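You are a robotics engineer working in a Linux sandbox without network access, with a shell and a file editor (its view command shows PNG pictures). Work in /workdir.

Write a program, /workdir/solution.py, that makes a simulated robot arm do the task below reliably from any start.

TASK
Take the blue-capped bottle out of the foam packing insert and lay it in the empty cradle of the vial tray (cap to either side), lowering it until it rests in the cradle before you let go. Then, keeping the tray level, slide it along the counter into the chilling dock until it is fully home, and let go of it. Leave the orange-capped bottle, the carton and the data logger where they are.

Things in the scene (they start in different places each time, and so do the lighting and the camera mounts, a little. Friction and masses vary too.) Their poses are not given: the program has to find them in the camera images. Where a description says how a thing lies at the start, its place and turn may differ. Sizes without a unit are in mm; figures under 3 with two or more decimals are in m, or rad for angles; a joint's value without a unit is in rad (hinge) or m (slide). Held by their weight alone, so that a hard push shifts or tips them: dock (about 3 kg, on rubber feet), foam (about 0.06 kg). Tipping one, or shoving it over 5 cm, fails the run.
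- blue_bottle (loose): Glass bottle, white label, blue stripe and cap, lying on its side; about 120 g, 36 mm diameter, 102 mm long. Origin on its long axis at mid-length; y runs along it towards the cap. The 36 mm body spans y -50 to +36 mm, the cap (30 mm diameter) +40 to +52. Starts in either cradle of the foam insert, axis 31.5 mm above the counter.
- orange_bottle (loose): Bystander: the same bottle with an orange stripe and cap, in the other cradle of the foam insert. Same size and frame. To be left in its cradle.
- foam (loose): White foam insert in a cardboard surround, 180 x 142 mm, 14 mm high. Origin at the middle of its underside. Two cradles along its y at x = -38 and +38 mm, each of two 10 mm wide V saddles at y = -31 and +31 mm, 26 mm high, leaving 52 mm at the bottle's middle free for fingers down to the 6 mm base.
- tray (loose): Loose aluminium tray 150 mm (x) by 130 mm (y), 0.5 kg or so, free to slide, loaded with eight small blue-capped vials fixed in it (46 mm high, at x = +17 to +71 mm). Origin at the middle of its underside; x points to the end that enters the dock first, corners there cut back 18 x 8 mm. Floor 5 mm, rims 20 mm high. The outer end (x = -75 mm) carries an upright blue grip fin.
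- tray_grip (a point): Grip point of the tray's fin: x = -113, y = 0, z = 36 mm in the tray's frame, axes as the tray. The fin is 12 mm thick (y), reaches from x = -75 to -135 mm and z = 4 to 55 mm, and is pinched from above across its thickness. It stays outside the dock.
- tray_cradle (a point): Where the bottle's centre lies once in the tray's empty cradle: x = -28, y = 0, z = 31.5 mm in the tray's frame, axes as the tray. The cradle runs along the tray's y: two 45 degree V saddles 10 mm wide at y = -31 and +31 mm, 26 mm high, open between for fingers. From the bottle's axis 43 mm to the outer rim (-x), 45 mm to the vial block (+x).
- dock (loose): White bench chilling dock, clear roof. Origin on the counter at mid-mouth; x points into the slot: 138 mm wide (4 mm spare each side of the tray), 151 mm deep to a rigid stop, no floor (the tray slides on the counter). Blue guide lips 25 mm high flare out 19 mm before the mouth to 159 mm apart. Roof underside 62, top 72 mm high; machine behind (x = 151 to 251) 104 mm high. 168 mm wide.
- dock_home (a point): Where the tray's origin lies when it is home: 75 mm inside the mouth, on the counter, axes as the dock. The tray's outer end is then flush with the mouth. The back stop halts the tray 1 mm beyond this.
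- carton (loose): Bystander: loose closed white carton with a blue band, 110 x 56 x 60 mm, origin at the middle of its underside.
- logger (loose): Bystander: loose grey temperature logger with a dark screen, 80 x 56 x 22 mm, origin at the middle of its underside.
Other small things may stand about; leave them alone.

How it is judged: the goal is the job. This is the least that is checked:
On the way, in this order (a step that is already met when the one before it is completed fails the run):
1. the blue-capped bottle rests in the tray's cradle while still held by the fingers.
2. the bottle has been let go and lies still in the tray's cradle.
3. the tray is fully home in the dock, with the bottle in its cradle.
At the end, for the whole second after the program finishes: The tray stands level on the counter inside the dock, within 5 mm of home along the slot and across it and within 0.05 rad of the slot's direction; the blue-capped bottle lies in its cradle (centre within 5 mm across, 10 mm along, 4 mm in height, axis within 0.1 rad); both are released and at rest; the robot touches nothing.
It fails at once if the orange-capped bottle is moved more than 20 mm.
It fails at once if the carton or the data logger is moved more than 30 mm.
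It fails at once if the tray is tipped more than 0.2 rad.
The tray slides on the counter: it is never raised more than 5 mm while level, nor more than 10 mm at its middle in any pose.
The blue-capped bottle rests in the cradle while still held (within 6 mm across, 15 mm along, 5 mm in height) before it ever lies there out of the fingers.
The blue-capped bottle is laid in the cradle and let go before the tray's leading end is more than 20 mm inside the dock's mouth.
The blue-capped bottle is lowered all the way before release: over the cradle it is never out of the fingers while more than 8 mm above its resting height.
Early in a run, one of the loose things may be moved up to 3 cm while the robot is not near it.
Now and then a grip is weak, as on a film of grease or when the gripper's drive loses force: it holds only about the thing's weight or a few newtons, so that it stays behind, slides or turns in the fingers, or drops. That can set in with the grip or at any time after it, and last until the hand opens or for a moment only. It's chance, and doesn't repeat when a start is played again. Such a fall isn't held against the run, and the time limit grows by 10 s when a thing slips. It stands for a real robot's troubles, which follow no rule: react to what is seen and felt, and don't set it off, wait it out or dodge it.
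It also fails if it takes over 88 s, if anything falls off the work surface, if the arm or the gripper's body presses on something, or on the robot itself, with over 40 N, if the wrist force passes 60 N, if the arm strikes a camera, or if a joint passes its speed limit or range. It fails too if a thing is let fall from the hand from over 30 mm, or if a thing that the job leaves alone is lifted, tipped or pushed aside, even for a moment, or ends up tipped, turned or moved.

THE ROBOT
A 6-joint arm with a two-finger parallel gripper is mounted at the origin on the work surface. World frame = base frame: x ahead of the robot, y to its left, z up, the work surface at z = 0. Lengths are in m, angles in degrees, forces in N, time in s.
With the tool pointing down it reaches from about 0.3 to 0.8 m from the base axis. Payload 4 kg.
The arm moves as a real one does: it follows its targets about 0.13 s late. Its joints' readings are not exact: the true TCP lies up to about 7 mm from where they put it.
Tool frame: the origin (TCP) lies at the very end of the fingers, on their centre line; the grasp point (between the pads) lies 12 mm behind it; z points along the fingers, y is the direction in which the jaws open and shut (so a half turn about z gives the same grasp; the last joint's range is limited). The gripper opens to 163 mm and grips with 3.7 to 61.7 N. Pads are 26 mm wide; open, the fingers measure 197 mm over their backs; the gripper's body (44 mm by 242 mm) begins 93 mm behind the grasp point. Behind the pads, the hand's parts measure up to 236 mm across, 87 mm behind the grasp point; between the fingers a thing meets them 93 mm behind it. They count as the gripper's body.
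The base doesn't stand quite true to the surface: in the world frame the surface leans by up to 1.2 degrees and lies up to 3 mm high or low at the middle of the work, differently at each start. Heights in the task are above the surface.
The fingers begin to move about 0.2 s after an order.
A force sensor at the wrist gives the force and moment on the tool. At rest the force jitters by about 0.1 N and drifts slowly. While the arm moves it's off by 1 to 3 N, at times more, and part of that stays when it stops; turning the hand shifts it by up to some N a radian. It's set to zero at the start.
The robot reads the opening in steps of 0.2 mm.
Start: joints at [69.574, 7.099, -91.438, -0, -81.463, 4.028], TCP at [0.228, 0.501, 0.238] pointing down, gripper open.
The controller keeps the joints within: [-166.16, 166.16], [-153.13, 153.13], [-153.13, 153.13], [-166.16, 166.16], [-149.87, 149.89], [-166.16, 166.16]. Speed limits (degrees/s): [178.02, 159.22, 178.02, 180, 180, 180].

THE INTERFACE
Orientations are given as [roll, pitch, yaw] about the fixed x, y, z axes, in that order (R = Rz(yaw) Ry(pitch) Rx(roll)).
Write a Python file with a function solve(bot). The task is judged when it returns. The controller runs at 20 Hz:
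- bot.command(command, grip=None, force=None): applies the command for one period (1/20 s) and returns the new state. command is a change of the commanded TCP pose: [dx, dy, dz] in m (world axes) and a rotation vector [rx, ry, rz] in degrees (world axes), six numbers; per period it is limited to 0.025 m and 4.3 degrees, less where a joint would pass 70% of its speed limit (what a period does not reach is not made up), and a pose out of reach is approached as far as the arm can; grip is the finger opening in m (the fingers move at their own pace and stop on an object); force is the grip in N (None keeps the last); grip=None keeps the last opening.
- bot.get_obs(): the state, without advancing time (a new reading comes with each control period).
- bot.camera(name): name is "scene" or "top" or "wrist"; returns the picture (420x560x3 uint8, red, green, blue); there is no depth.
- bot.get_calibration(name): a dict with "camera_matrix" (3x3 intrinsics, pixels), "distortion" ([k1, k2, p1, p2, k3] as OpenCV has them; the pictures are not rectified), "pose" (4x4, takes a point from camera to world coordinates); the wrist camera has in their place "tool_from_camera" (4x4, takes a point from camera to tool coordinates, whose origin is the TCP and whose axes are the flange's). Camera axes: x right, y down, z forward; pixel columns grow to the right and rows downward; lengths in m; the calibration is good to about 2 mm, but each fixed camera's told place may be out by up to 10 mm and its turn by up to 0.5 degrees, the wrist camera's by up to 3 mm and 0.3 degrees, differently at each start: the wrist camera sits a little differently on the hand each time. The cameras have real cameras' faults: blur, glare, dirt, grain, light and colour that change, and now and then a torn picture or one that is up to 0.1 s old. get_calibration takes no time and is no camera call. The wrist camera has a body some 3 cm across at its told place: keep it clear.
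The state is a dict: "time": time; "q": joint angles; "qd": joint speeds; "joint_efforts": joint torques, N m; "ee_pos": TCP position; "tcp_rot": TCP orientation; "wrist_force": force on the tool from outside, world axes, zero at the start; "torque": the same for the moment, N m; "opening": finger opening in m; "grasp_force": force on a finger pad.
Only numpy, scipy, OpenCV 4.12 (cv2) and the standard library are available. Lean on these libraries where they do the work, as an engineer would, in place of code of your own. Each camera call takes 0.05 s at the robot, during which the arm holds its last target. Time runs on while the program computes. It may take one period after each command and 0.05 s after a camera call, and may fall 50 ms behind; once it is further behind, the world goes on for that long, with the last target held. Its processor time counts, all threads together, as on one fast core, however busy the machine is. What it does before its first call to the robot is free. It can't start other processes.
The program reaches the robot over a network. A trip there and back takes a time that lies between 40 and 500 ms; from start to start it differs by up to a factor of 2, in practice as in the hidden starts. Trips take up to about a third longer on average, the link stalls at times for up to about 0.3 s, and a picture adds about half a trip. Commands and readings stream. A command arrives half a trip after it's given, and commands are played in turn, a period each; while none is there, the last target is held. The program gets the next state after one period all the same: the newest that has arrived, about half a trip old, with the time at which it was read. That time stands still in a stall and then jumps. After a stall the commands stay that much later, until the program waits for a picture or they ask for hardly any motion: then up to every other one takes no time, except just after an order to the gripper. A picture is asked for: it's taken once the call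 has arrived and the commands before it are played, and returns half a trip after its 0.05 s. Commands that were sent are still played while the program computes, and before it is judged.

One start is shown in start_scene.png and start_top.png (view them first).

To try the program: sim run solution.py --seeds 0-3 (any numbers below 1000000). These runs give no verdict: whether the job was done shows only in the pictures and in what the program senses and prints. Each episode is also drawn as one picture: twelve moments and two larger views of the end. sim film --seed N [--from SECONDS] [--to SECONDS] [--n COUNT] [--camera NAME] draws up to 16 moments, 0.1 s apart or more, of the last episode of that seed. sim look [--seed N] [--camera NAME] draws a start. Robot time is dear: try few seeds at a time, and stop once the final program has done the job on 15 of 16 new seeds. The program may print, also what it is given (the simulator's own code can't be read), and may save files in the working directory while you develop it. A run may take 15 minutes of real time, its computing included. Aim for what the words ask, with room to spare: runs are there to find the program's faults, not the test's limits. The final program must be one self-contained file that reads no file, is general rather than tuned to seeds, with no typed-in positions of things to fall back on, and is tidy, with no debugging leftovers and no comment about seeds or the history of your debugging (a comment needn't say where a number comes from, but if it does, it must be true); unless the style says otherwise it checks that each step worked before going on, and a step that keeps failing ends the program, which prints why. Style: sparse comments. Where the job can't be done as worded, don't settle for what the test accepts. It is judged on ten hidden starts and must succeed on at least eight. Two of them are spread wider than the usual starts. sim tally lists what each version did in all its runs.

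View /workdir/start_scene.png

View /workdir/start_top.png

```bash
cd /workdir; ls -la; sim --help; sim run --help; sim film --help; sim look --help; nproc; python3 -V
```

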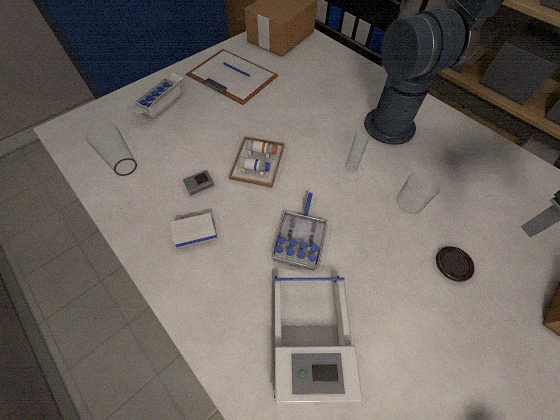

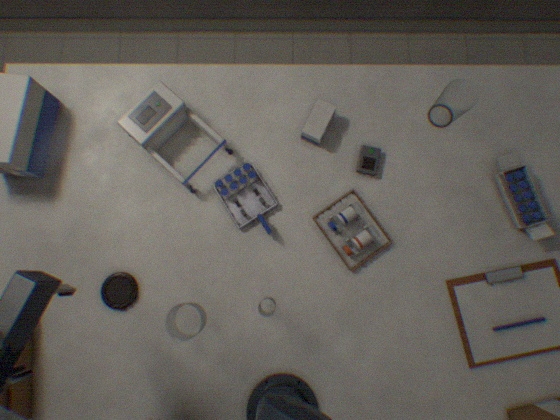

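```text
total 876
drwxr-xr-x  3 agent agent   4096 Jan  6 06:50 .
drwxr-xr-x 23 root  root    4096 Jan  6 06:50 ..
drwxr-xr-x  2 agent agent   4096 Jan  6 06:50 pics
-rw-r--r--  1 agent agent 456688 Jan  1  1970 start_scene.png
-rw-r--r--  1 agent agent 422489 Jan  1  1970 start_top.png
usage: sim [-h] {run,look,film,tally} ...

positional arguments:
  {run,look,film,tally}

options:
  -h, --help            show this help message and exit
usage: sim run [-h] [--seeds SEEDS] [--film] program

positional arguments:
  program

options:
  -h, --help     show this help message and exit
  --seeds SEEDS
  --film
usage: sim film [-h] [--seed SEED] [--from START] [--to STOP] [--n N]
                [--camera CAMERA]

options:
  -h, --help       show this help message and exit
  --seed SEED
  --from START
  --to STOP
  --n N
  --camera CAMERA
usage: sim look [-h] [--seed SEED] [--camera CAMERA]

options:
  -h, --help       show this help message and exit
  --seed SEED
  --camera CAMERA
4
Python 3.13.15
```

```bash
cd /workdir; for s in 1 2 3; do sim look --seed $s; done; sim look --seed 1 --camera wrist; ls -la pics; python3 -c "import cv2,scipy,numpy;print(cv2.__version__,scipy.__version__,numpy.__version__)"; pip list 2>/dev/null; sim tally
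```

```text
picture: /workdir/pics/look_1.png
picture: /workdir/pics/look_2.png
picture: /workdir/pics/look_3.png
picture: /workdir/pics/look_4.png
total 996
drwxr-xr-x 2 agent agent   4096 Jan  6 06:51 .
drwxr-xr-x 3 agent agent   4096 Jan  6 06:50 ..
-rw-r--r-- 1 agent agent 254857 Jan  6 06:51 look_1.png
-rw-r--r-- 1 agent agent 249772 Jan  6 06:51 look_2.png
-rw-r--r-- 1 agent agent 256238 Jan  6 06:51 look_3.png
-rw-r--r-- 1 agent agent 243928 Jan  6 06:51 look_4.png
4.12.0 1.16.1 2.3.5
no runs yet
```

View /workdir/pics/look_1.png

View /workdir/pics/look_2.png

View /workdir/pics/look_4.png

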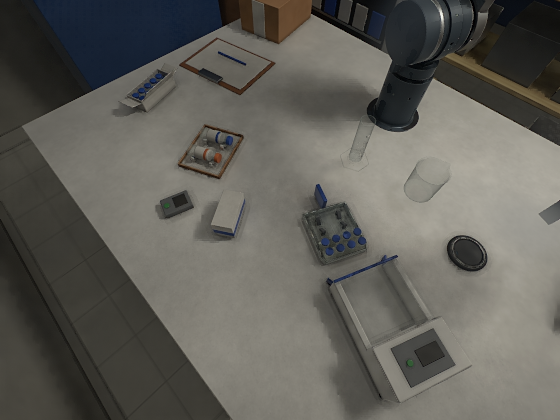

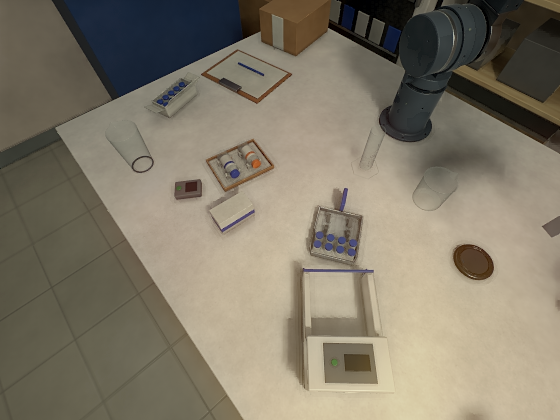

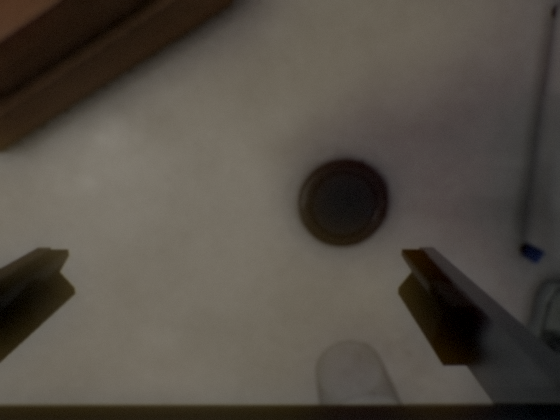

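```bash
cd /workdir; mkdir -p looks; for s in $(seq 0 23); do for c in top scene; do p=$(sim look --seed $s --camera $c | awk '{print $2}'); mv $p looks/${c}_$s.png; done; done
python3 -c "
import cv2,numpy as np
for k in range(2):
  ims=[cv2.imread(f'looks/top_{s}.png') for s in range(k*12,k*12+12)]
  print(ims[0].shape)
  cv2.imwrite(f'm{k}.png',np.vstack([np.hstack(ims[i*3:i*3+3]) for i in range(4)]))
"
```

View /workdir/m0.png

View /workdir/m1.png

```text
(420, 560, 3)
(420, 560, 3)
```

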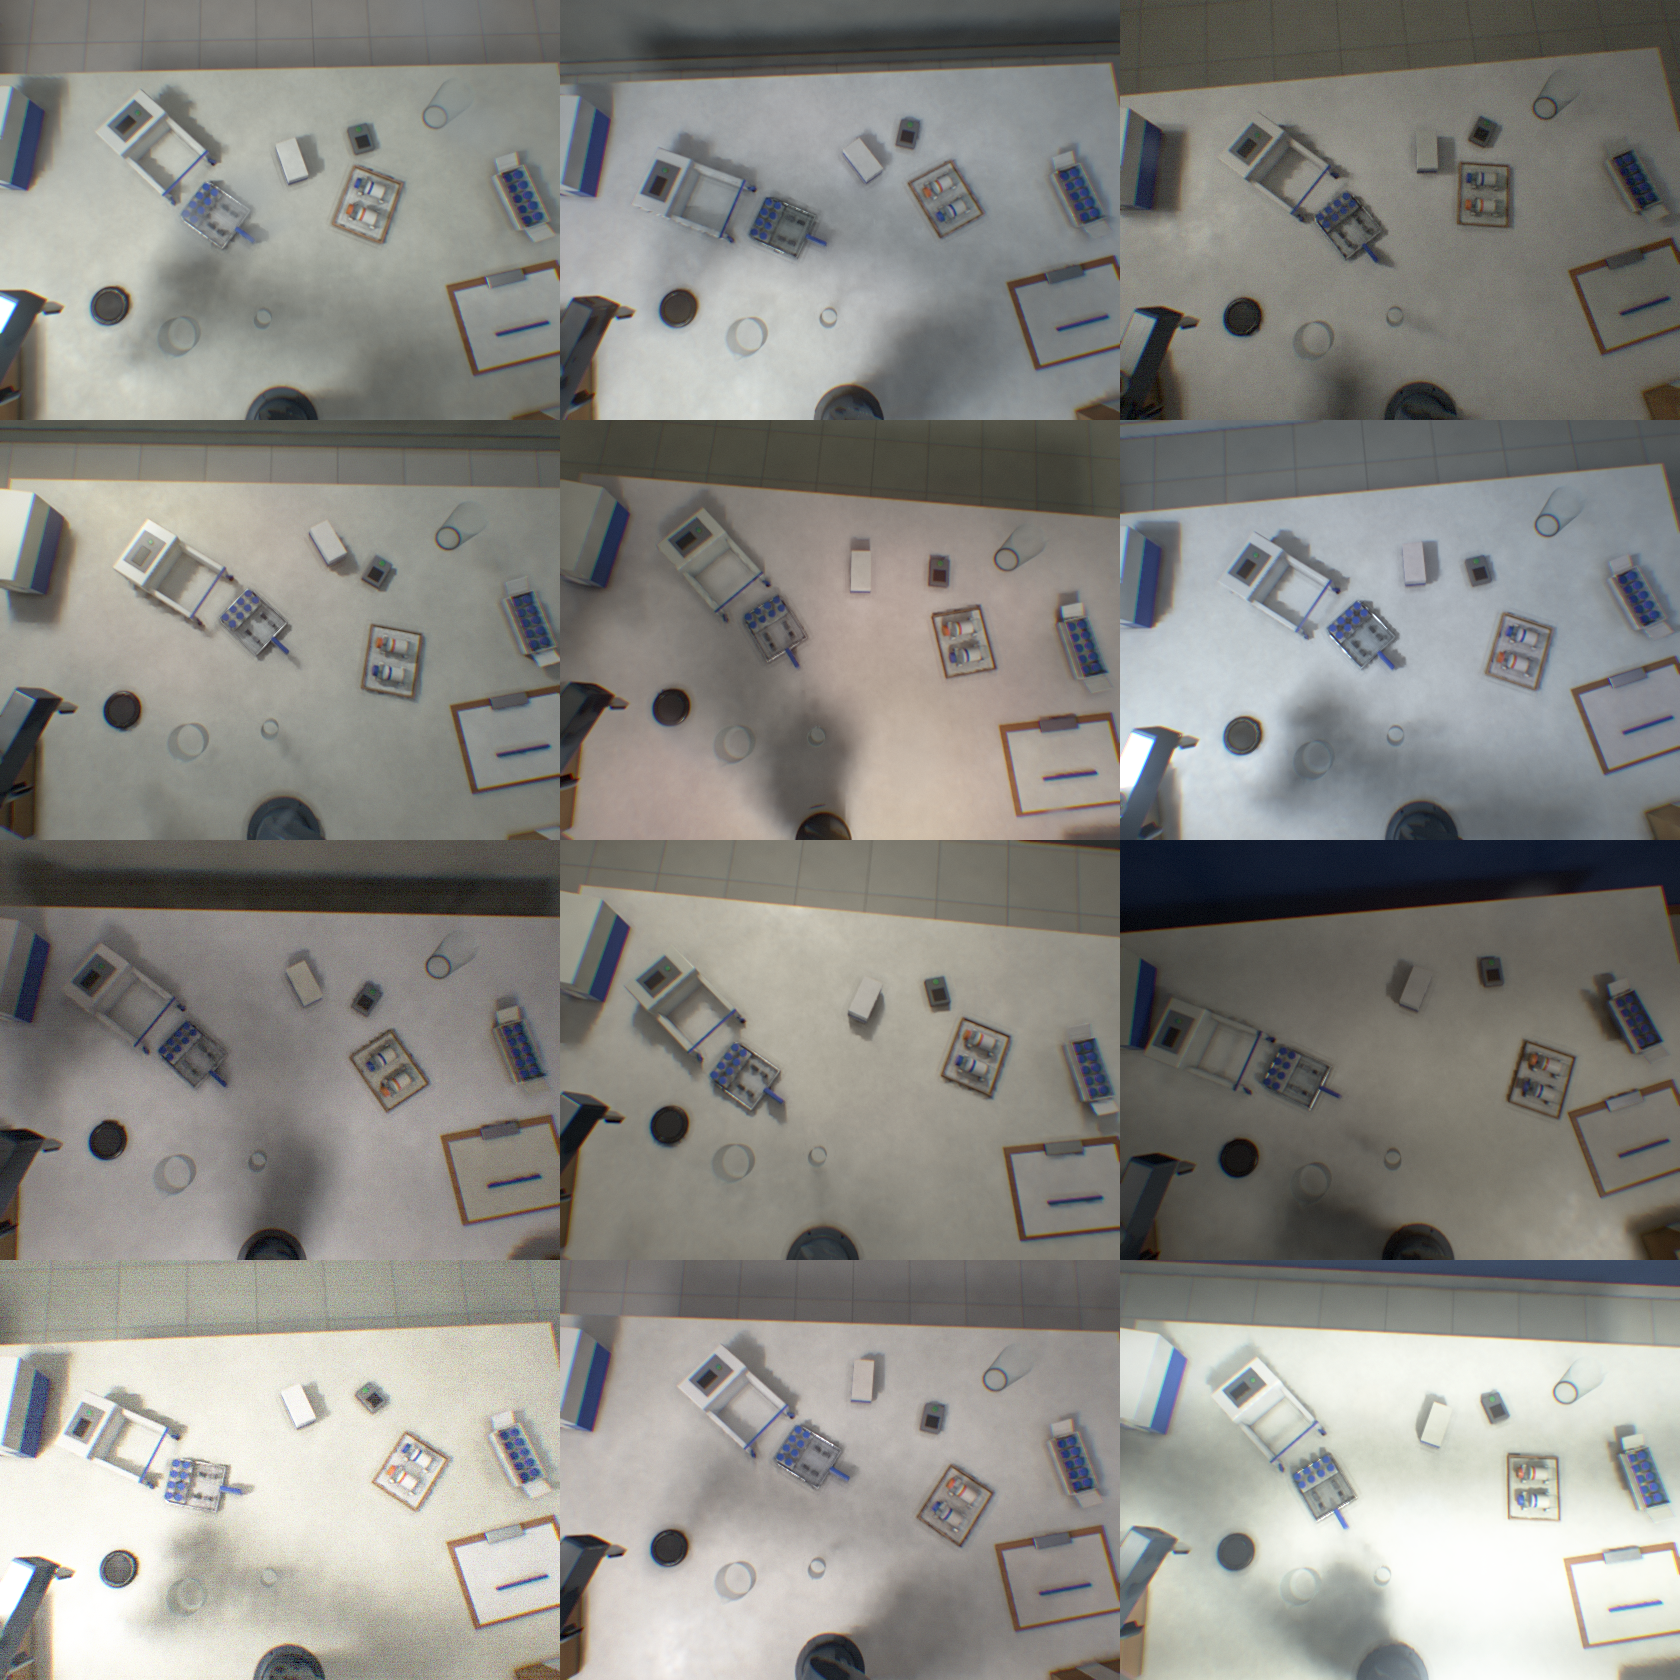

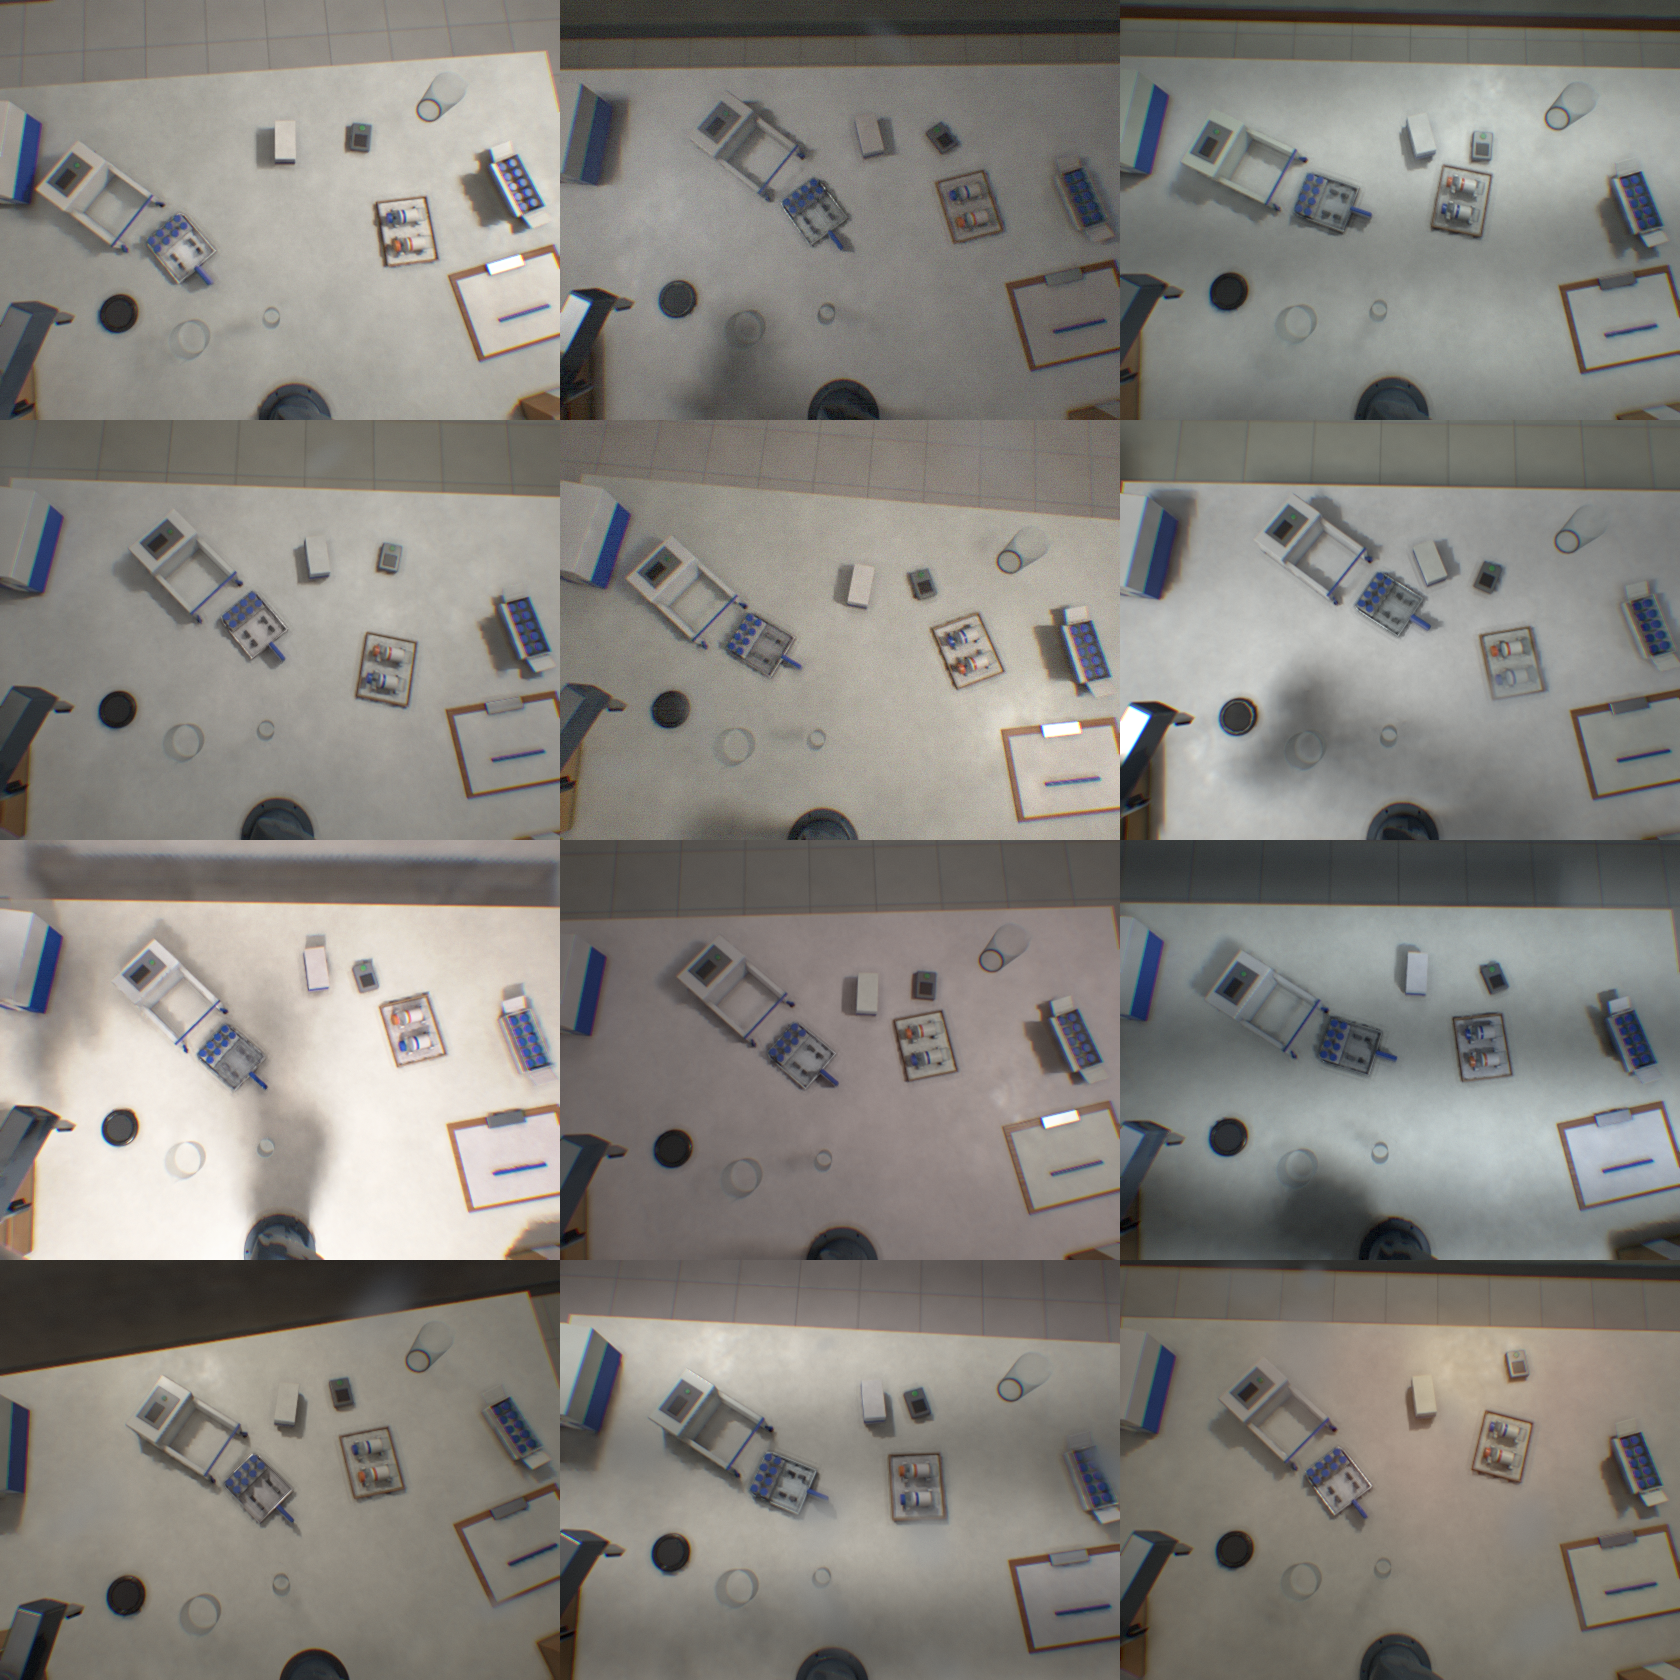

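```bash
cd /workdir; mkdir -p data; cat > p0.py <<'E'
import numpy as np, pickle, time
def solve(bot):
    np.set_printoptions(precision=4,suppress=True)
    print(bot.get_obs())
    d={}
    for n in ('top','scene','wrist'):
        c=bot.get_calibration(n); print(n,c)
        d[n]=(c,bot.camera(n)); print(bot.get_obs()['time'])
    pickle.dump(d,open('data/p0.pkl','wb'))
    print([a for a in dir(bot) if not a.startswith('_')])
E
sim run p0.py --seeds 0
```

```text
seed 0: ran (1.81 s)
  peaks (forces smoothed over 0.04 s; joint_speed as a share of its limit): {'wrist_N': 0.03, 'joint_speed': 0.0}
  printed:
    {'time': 0.0, 'q': array([ 69.5742,   7.1243, -91.5038,   0.0028, -81.4631,   4.0276]), 'qd': array([ 0.0549, -0.0415, -0.0937, -0.0753, -0.1716, -0.0139]), 'joint_efforts': array([ -0.0515, -37.4617,  23.4744,  -0.8518,  -0.0142,   0.0022]), 'ee_pos': array([0.2275, 0.5002, 0.2377]), 'tcp_rot': array([179.9964,   0.0912,  65.5462]), 'wrist_force': array([0., 0., 0.]), 'torque': array([-0.0001, -0.0013,  0.0008]), 'grasp_force': 0.0, 'opening': 0.16326200000000002}
    top {'camera_matrix': array([[428.3912,   0.    , 276.7963],
           [  0.    , 428.3912, 189.9787],
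           [  0.    ,   0.    ,   1.    ]]), 'distortion': array([0., 0., 0., 0., 0.]), 'pose': array([[-0.0277, -0.9763,  0.2145,  0.3508],
           [-0.9995,  0.03  ,  0.0074, -0.01  ],
           [-0.0136, -0.2142, -0.9767,  1.1735],
           [ 0.    ,  0.    ,  0.    ,  1.    ]])}
    0.1417
    scene {'camera_matrix': array([[286.9611,   0.    , 279.5   ],
           [  0.    , 286.9611, 209.5   ],
           [  0.    ,   0.    ,   1.    ]]), 'distortion': array([-0.0058,  0.0002,  0.    ,  0.    ,  0.    ]), 'pose': array([[-0.7603,  0.5622, -0.3254,  0.8413],
           [ 0.6493,  0.6717, -0.3568,  0.3028],
           [ 0.018 , -0.4826, -0.8757,  0.76  ],
           [ 0.    ,  0.    ,  0.    ,  1.    ]])}
    0.2667
    wrist {'camera_matrix': array([[378.35 ,   0.   , 280.375],
           [  0.   , 378.175, 209.85 ],
           [  0.   ,   0.   ,   1.   ]]), 'distortion': array([-0.028 ,  0.0185,  0.    ,  0.    ,  0.    ]), 'tool_from_camera': array([[-0.0001, -0.9642, -0.2652,  0.0786],
           [ 1.    , -0.0003,  0.0008,  0.0209],
           [-0.0009, -0.2652,  0.9642, -0.1747],
           [ 0.    ,  0.    ,  0.    ,  1.    ]])}
    0.4667
    ['PlanningError', 'camera', 'command', 'get_calibration', 'get_obs']
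1 run
```

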